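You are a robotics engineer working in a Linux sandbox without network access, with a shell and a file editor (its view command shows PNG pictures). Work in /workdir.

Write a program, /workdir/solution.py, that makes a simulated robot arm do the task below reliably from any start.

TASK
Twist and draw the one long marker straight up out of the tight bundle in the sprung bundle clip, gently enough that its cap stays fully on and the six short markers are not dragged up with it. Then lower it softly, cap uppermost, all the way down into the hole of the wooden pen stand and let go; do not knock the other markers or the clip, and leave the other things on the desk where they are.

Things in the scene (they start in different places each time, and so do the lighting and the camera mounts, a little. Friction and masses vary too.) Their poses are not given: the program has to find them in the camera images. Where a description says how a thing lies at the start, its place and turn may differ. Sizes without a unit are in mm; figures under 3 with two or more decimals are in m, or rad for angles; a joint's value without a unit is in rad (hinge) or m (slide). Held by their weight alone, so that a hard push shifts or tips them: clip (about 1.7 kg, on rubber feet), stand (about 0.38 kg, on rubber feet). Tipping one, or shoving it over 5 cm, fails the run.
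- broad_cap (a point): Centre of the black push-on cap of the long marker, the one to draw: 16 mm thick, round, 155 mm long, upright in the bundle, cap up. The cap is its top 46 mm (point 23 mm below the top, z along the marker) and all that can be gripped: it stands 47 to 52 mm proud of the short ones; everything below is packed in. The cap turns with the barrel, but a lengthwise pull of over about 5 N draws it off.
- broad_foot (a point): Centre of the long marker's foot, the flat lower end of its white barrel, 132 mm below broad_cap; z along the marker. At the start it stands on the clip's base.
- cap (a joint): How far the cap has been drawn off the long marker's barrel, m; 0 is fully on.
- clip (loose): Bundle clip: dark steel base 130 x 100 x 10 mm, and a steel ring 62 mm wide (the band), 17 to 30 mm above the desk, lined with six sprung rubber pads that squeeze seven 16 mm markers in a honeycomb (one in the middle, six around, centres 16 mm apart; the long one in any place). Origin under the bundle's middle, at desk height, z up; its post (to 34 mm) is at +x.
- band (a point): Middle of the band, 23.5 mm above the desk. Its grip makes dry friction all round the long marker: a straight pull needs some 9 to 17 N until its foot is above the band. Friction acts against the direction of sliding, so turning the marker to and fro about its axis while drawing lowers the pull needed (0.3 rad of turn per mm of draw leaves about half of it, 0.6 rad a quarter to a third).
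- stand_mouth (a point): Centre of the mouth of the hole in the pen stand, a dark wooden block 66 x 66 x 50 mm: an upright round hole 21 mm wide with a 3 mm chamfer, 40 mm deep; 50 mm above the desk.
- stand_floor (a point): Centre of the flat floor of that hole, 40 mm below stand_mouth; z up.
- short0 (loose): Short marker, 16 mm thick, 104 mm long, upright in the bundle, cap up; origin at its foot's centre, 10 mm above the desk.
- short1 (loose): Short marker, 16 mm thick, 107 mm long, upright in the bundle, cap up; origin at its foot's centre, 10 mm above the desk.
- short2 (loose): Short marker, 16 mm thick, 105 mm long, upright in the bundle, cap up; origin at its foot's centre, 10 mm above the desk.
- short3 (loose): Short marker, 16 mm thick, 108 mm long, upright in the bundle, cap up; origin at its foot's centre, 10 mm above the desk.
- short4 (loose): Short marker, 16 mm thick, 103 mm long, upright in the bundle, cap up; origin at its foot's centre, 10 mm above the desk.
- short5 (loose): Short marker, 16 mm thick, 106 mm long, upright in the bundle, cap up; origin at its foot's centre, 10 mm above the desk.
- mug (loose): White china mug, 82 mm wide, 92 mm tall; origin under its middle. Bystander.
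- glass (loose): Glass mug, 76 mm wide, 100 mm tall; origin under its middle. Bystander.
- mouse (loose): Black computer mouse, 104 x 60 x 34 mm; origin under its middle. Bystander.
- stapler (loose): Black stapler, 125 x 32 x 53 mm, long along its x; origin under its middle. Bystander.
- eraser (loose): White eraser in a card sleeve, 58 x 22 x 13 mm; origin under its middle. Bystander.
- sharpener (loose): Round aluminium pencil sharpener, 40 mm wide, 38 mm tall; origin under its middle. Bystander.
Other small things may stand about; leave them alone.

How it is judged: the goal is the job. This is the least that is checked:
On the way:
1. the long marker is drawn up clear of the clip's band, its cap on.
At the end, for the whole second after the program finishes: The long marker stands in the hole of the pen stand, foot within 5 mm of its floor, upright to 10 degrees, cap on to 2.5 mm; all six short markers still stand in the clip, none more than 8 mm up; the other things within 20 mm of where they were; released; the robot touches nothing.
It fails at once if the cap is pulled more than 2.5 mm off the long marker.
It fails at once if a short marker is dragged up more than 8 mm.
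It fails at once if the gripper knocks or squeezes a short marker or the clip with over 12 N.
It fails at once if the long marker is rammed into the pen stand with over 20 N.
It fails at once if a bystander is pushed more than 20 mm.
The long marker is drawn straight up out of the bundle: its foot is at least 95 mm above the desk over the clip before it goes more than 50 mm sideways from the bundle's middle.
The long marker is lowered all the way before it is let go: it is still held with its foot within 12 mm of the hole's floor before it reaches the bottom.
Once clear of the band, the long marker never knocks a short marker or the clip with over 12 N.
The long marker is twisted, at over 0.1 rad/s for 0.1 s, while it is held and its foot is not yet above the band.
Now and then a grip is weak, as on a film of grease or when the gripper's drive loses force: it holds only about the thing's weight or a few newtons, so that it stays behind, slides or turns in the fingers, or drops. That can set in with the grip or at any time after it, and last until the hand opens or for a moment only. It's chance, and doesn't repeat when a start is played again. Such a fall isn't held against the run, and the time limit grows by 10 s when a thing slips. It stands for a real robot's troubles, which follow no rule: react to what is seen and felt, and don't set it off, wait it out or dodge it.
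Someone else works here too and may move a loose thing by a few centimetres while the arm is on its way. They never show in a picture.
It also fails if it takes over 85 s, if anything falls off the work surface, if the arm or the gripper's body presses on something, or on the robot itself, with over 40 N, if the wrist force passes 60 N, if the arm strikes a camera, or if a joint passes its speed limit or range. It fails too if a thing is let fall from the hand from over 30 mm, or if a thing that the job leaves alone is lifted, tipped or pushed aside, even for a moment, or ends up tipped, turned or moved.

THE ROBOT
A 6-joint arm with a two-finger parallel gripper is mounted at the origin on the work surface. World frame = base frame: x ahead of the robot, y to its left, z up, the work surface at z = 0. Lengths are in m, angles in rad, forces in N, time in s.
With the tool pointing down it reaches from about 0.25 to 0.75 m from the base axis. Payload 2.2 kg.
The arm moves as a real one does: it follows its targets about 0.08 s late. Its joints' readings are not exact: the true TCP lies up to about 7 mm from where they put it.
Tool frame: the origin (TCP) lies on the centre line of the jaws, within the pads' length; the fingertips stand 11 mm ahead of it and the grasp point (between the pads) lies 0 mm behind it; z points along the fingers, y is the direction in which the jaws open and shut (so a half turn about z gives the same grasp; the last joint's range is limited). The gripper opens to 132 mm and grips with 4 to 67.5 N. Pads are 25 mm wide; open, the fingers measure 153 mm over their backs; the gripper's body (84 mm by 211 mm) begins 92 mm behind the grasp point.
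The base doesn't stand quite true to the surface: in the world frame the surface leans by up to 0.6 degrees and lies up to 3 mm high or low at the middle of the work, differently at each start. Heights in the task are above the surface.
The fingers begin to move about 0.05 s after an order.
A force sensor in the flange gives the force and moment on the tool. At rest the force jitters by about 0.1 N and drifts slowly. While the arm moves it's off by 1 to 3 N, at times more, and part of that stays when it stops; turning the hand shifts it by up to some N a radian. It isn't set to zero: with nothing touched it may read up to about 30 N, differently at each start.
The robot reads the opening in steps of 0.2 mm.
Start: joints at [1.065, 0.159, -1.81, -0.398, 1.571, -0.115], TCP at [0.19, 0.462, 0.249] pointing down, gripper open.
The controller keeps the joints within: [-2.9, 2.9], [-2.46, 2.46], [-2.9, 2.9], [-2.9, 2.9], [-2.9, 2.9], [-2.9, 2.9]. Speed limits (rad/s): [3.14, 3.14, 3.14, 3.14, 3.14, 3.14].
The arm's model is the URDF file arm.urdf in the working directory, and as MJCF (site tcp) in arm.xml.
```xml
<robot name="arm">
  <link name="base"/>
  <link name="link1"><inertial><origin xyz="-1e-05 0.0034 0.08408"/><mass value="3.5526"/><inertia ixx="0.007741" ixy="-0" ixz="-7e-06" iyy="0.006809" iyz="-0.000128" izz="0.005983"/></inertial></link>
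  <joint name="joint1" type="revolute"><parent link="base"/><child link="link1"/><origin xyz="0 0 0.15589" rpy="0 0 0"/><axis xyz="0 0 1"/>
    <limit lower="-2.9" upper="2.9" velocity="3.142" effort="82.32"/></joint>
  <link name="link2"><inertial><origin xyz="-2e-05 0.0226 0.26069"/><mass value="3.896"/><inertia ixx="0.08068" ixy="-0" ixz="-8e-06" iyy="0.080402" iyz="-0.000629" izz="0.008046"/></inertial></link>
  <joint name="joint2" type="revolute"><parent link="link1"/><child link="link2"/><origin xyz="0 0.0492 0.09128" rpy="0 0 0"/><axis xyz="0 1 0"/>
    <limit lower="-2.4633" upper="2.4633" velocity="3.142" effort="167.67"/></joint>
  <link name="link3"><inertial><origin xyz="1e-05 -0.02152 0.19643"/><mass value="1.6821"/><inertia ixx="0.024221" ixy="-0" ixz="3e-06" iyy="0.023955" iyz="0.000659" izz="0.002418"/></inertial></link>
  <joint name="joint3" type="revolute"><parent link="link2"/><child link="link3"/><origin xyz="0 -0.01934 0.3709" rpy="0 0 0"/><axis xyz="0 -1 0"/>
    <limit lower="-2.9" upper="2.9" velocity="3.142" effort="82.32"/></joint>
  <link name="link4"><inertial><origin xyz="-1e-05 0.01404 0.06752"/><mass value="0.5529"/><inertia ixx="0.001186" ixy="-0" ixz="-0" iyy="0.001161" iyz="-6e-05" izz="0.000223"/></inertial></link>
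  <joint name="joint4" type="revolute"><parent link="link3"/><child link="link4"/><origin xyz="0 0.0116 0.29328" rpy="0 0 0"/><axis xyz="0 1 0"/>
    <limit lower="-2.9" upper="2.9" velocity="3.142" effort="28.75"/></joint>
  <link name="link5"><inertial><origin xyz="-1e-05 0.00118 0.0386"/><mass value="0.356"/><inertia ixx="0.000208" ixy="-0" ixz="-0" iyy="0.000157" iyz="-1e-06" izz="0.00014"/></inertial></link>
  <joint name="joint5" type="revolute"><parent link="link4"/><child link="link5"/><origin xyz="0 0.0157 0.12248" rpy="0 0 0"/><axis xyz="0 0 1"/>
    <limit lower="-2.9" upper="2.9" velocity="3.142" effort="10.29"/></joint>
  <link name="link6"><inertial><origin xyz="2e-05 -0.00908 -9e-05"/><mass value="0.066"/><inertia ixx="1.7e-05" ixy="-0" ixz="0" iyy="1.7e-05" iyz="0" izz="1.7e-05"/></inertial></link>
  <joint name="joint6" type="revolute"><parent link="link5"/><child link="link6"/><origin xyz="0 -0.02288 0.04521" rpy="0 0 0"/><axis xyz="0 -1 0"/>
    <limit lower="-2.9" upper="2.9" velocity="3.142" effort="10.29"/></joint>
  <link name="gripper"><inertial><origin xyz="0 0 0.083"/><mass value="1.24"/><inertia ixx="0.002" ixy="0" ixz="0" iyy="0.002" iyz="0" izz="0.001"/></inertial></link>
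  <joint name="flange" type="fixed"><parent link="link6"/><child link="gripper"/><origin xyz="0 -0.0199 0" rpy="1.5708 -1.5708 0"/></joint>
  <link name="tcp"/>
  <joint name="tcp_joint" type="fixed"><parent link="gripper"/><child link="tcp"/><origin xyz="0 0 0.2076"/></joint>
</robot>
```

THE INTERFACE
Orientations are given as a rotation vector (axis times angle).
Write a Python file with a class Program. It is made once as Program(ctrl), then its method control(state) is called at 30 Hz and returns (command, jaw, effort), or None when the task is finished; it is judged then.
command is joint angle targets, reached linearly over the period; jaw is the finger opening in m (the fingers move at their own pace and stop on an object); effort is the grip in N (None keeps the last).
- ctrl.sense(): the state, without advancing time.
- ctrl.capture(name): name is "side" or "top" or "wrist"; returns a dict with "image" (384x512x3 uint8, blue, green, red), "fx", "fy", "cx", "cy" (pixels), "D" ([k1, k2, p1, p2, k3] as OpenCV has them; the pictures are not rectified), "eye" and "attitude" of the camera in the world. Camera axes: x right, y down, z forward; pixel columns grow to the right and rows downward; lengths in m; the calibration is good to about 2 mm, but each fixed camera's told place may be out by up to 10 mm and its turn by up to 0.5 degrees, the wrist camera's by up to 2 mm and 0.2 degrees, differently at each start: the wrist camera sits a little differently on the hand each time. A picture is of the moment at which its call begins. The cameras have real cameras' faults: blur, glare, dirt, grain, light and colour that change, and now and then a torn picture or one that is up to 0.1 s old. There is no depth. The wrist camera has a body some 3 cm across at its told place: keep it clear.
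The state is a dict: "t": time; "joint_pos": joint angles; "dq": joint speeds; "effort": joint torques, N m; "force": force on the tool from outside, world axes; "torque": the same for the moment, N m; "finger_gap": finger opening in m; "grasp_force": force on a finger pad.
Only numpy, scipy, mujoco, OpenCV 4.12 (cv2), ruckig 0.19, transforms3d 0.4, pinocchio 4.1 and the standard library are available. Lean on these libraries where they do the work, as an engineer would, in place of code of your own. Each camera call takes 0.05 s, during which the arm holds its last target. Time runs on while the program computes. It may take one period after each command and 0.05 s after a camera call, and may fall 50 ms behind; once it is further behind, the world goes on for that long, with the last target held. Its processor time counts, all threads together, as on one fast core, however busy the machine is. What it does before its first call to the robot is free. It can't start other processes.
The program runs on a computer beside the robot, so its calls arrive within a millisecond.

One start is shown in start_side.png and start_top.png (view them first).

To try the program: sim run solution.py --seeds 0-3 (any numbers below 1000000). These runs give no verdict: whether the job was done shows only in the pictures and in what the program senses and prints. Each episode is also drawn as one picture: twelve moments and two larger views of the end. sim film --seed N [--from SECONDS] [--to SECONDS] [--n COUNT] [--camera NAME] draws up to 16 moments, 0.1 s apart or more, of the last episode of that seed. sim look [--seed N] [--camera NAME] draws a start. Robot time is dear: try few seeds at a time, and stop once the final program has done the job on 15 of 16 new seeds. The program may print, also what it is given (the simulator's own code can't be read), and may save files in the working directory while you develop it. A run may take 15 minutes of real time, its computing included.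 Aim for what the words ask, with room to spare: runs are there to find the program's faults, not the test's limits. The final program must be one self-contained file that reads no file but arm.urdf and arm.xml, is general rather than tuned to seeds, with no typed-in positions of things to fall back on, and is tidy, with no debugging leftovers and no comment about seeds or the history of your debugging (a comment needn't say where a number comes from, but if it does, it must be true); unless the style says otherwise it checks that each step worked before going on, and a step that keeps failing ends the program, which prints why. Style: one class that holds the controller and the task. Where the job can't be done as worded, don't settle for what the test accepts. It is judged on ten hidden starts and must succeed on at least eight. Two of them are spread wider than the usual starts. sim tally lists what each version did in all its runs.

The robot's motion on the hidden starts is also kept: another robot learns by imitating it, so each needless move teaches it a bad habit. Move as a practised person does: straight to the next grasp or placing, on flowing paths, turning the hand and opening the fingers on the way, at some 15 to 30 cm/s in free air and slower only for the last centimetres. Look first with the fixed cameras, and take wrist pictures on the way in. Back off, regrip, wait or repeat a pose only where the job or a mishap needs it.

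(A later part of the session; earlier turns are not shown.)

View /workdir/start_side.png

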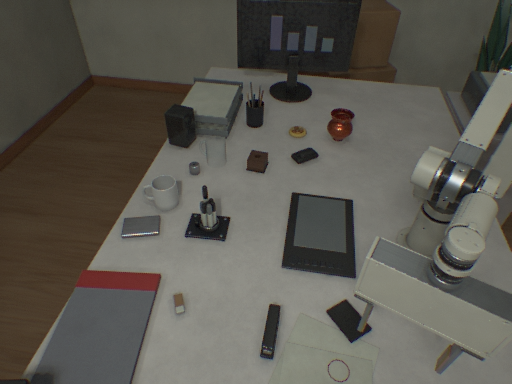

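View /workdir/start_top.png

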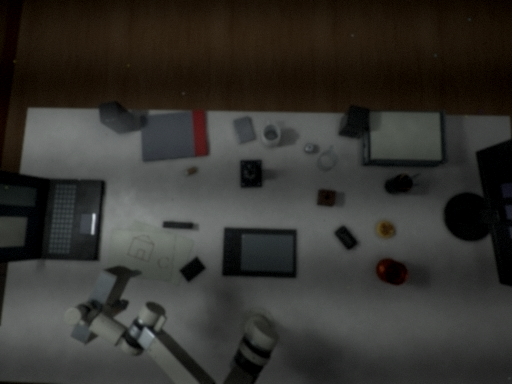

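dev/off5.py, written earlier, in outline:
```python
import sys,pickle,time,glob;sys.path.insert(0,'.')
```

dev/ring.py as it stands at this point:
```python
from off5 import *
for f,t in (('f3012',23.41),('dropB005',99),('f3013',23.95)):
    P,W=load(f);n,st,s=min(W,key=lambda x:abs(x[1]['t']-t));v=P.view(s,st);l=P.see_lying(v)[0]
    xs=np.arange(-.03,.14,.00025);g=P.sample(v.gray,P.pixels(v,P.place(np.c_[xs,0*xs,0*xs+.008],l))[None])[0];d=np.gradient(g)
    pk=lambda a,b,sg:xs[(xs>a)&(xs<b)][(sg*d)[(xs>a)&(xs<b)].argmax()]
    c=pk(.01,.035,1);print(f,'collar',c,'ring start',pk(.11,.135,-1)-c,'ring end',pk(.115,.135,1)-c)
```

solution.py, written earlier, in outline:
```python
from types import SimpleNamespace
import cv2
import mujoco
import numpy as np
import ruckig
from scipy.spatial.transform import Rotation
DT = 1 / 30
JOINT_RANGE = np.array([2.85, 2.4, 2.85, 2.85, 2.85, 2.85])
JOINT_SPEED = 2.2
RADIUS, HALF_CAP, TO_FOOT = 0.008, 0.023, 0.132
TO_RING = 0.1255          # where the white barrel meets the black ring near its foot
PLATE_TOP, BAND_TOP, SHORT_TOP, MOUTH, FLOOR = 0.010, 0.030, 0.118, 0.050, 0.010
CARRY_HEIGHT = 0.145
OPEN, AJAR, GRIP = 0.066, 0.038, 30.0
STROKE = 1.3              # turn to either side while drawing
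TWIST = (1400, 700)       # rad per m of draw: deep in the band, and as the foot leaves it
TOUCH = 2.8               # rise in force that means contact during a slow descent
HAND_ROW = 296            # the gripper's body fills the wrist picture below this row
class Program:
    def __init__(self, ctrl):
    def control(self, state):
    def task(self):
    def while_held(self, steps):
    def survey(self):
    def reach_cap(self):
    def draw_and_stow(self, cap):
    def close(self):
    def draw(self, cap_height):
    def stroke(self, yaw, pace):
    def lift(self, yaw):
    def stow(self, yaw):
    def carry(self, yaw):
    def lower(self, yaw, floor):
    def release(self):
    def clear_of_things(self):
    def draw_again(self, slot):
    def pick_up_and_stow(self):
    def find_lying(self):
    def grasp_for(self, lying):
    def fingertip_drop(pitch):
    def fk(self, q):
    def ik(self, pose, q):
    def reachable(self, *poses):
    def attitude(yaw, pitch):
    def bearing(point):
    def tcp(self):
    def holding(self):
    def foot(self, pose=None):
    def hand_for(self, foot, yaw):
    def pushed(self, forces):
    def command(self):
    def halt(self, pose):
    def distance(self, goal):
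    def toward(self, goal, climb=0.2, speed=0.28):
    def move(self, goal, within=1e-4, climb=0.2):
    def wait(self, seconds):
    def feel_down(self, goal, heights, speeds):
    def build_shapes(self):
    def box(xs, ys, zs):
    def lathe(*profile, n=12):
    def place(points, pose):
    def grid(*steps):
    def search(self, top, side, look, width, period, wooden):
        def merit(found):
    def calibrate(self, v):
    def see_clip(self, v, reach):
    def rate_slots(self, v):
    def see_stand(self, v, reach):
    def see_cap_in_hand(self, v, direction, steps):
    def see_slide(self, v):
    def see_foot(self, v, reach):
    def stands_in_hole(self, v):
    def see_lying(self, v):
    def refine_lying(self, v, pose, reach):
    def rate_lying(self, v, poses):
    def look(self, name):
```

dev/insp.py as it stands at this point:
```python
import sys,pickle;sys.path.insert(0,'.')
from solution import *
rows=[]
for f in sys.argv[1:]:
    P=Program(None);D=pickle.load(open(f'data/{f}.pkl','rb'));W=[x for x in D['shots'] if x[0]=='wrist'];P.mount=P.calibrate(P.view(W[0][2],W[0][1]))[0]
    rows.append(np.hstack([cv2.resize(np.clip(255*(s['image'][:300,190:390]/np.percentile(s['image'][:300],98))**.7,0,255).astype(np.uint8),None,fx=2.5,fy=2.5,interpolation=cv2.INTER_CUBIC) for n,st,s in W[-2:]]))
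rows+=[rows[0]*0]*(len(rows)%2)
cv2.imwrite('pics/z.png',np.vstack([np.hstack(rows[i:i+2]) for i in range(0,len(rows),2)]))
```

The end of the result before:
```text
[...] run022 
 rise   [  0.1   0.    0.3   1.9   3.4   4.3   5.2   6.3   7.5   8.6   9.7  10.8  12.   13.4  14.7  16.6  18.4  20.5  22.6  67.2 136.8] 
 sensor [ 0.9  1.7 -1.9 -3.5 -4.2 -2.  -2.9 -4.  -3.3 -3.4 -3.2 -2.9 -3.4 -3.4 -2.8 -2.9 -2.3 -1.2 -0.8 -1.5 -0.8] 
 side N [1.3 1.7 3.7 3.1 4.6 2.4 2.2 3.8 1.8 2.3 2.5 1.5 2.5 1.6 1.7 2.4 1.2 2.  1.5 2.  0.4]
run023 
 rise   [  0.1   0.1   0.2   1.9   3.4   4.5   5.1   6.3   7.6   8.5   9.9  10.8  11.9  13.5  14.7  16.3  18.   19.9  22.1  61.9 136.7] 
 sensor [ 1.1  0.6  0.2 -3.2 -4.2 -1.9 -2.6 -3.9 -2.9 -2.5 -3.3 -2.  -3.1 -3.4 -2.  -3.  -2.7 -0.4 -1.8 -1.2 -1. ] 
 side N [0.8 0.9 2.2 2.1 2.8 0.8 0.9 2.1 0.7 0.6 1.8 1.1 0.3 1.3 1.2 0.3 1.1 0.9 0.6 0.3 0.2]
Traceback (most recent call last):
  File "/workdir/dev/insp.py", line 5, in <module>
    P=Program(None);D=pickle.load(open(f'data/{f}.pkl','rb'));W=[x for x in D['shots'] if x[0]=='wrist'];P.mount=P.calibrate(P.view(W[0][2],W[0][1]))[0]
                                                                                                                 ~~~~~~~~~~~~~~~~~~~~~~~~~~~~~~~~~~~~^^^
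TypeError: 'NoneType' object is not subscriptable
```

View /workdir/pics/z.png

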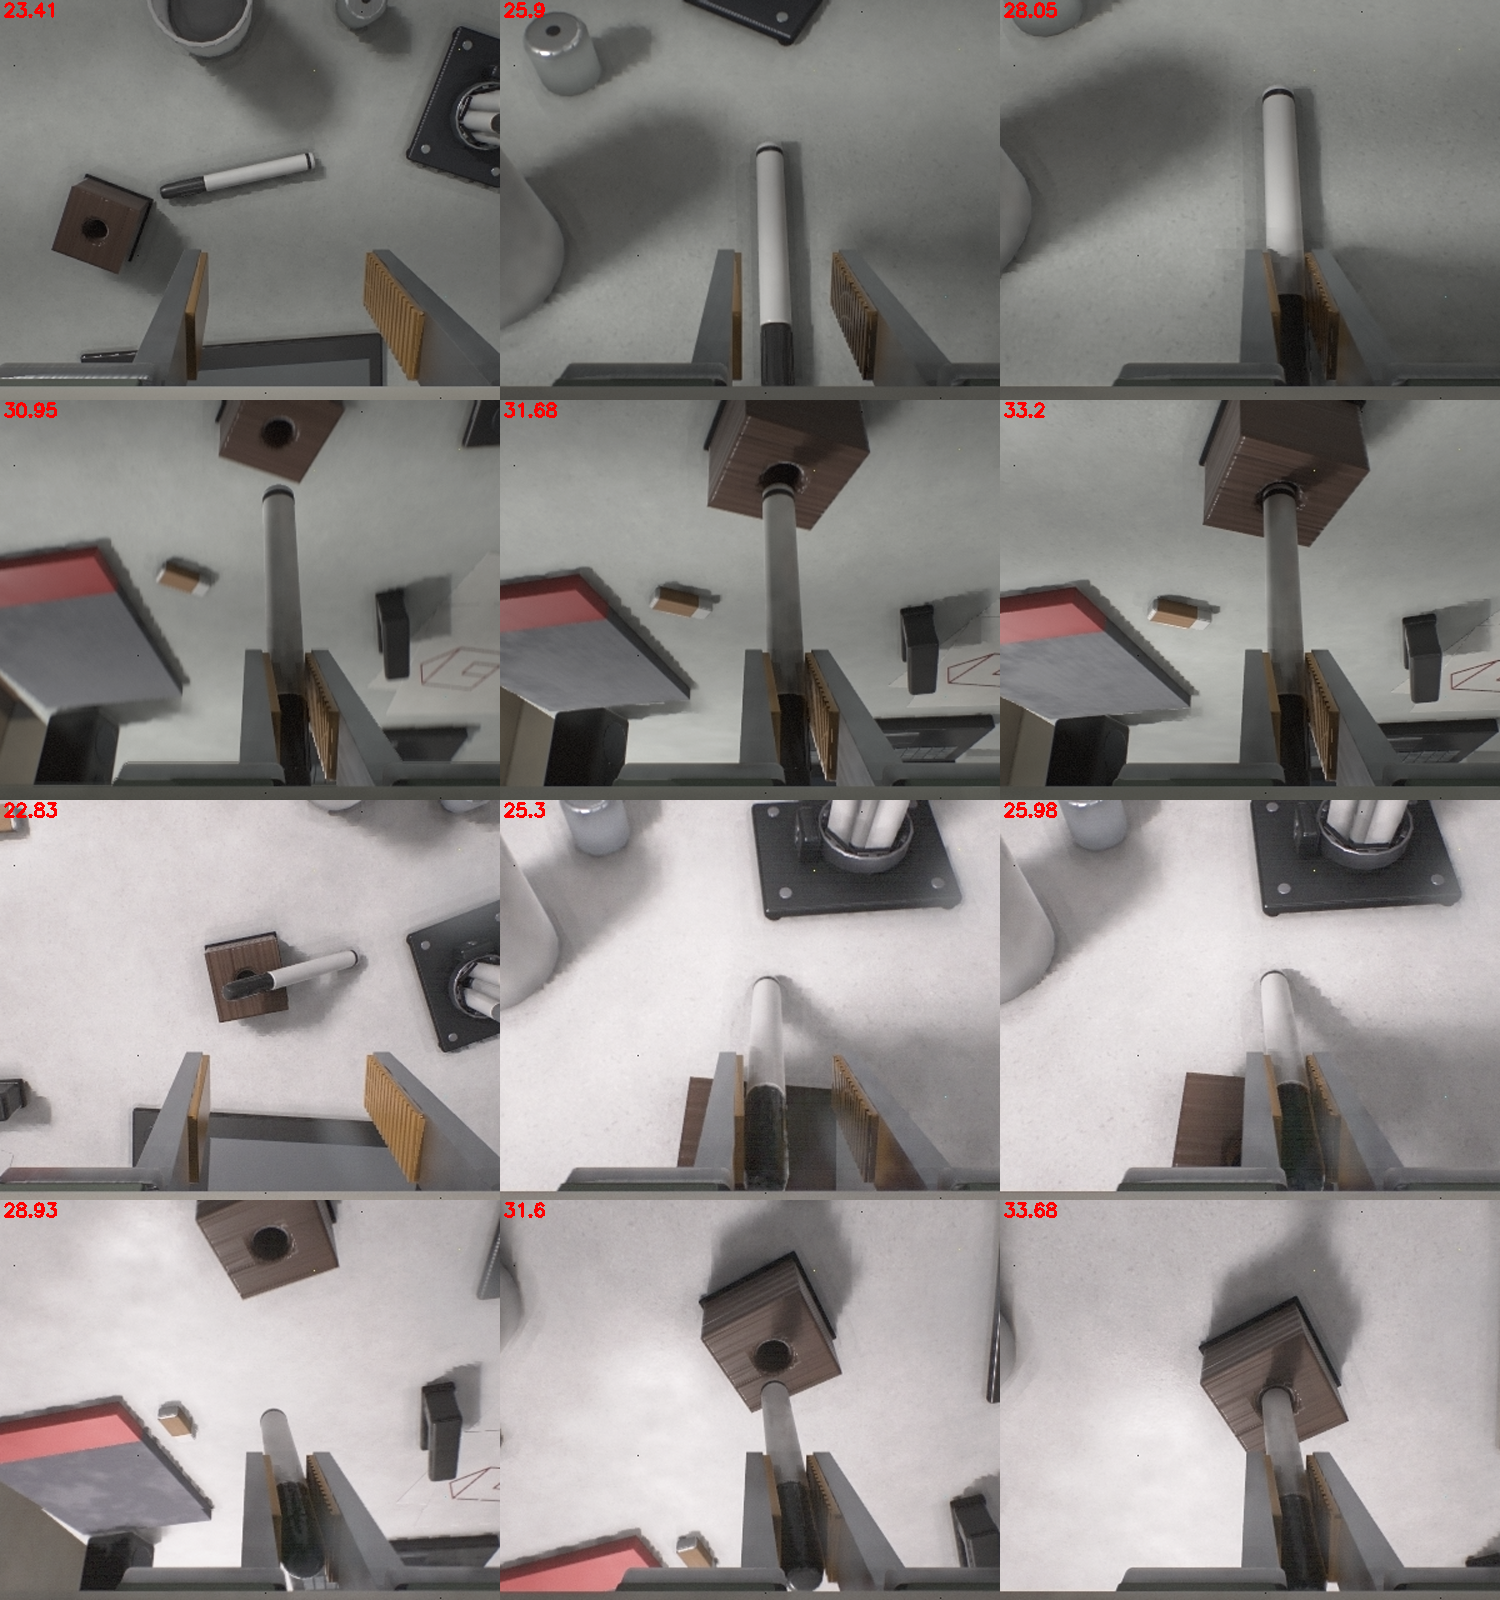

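```bash
cd /workdir; cat > dev/ring.py <<'E'
from off5 import *
ims=[]
for f,t in (('f3012',22.2),('f3015',22.01),('f3016',20.0),('dropB005',99),('f3013',23.95)):
    P,W=load(f);D=pickle.load(open(f'data/{f}.pkl','rb'))
    if 'stand' in D: P.clip=P.stand=D['stand']
    n,st,s=min(W,key=lambda x:abs(x[1]['t']-t));v=P.view(s,st);l=P.see_lying(v)[0]
    xs=np.arange(-.035,.145,.000125);ys=np.arange(-.016,.016,.000125)
    g=P.sample(v.gray,P.pixels(v,P.place(np.c_[xs,0*xs,0*xs+.004],l))[None])[0];d=np.gradient(cv2.GaussianBlur(g[None],(0,0),3)[0])
    pk=lambda a,b,sg:xs[(xs>a)&(xs<b)][(sg*d)[(xs>a)&(xs<b)].argmax()]
    c=pk(.01,.035,1);l=l+np.r_[(c-.023)*np.array([np.cos(l[3]),np.sin(l[3])]),0,0]
    pts=P.grid(ys,xs,[.002])[:,[1,0,2]];im=P.sample(s['image'],P.pixels(v,P.place(pts,l)).reshape(len(ys),len(xs),2))
    im=np.clip(255*(im/np.percentile(im,99))**.8,0,255).astype(np.uint8)
    for x in(-.023,.023,.132): k=int((x+.035)/.000125);cv2.line(im,(k,0),(k,70),(0,0,255),1);cv2.line(im,(k,186),(k,256),(0,0,255),1)
    ims.append(im)
cv2.imwrite('pics/z2.png',np.vstack(ims))
E
python dev/ring.py; sed -i 's/a, -1.1\]/a, -.95]/; s/- .07 \* u/- .05 * u/g' dev/inspect_tail.py; sed -i 's/P.mount=P.calibrate(\(.*\))\[0\]$/pass/' dev/insp.py
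python - <<'E'
import sys;sys.path.insert(0,'.')
from solution import *
P=Program(None);q=np.array([0,.159,-1.81,-.398,1.571,0])
for r in (.45,.5,.55,.6):
  for p in (-.8,-.95,-1.1):
    try: print(r,p,P.ik(np.array([r,0,.15,0,p]),q).round(2))
    except RuntimeError: print(r,p,'no')
E
```

View /workdir/pics/z2.png

```text
0.45 -0.8 no
0.45 -0.95 no
0.45 -1.1 no
0.5 -0.8 [-0.18  0.87 -2.57 -2.66  1.7  -0.13]
0.5 -0.95 no
0.5 -1.1 no
0.55 -0.8 [-0.15  0.83 -2.4  -2.45  1.68 -0.11]
0.55 -0.95 [-0.17  1.01 -2.38 -2.76  1.71 -0.1 ]
0.55 -1.1 no
0.6 -0.8 [-0.14  0.83 -2.22 -2.28  1.67 -0.1 ]
0.6 -0.95 [-0.14  0.98 -2.21 -2.57  1.69 -0.08]
0.6 -1.1 [-0.15  1.13 -2.15 -2.8   1.71 -0.07]
```

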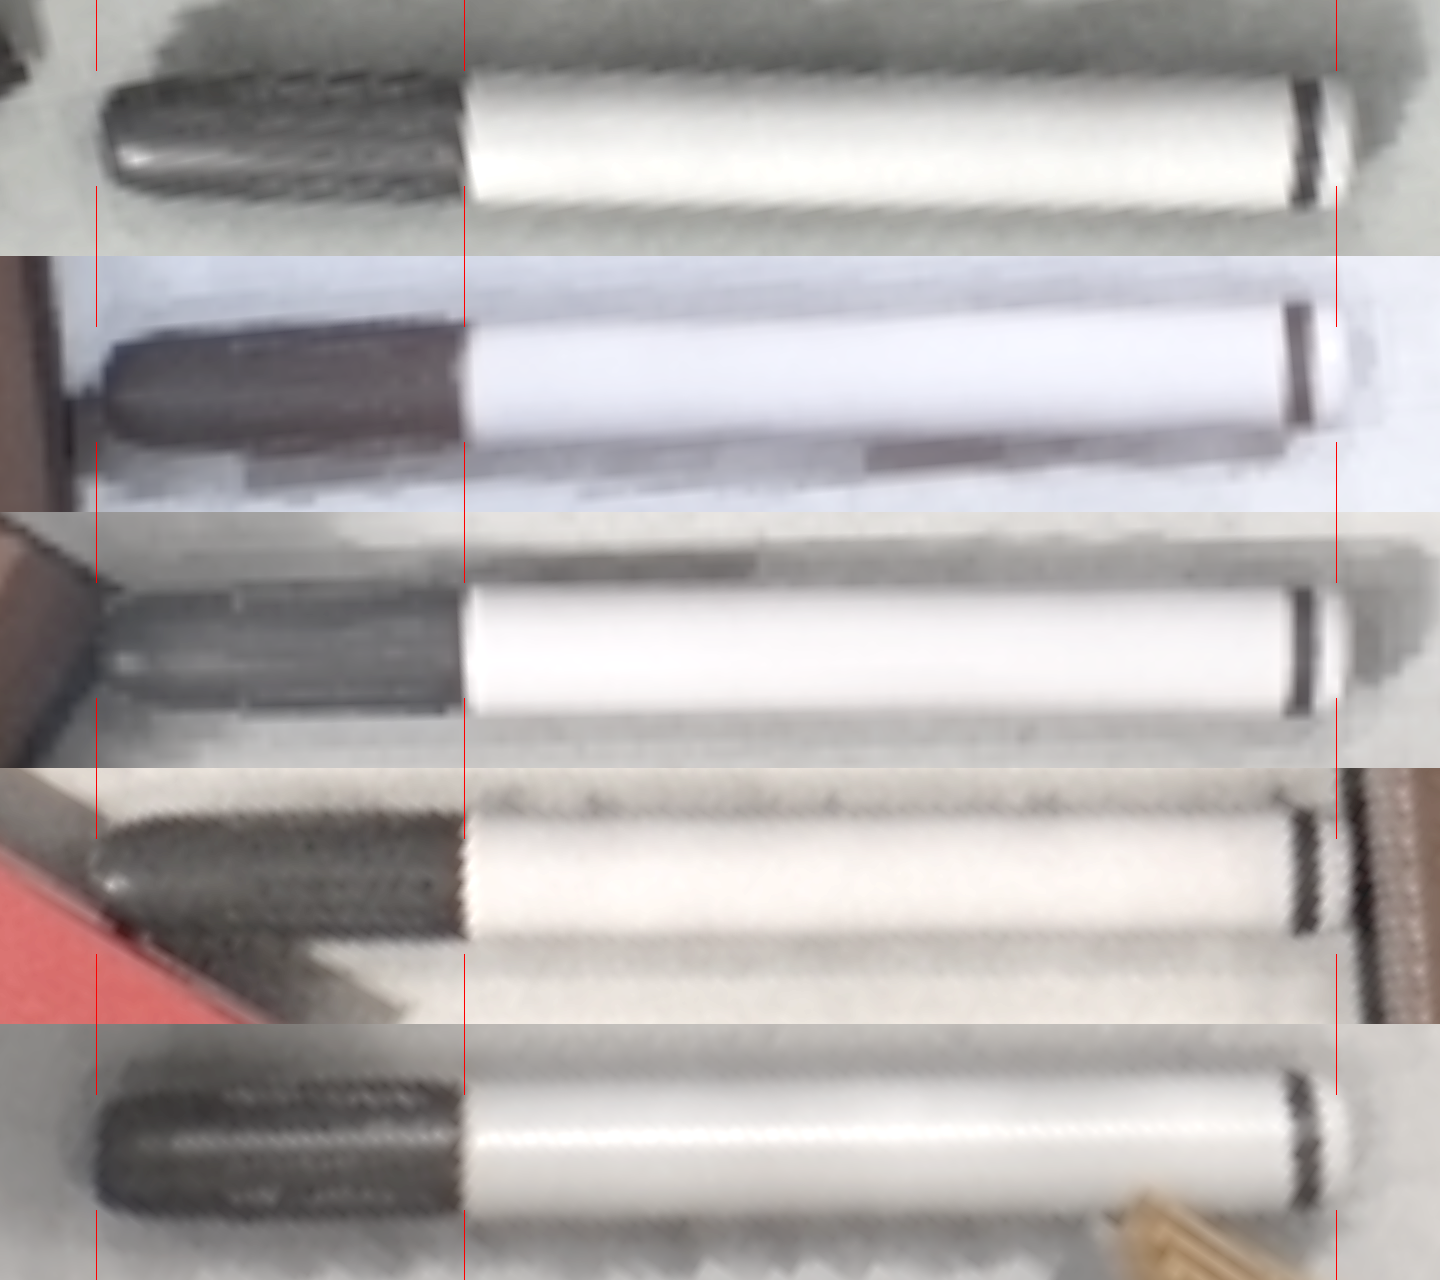

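```bash
cd /workdir; python dev/plot.py run022 4.4 11
```

View /workdir/pics/plot.png

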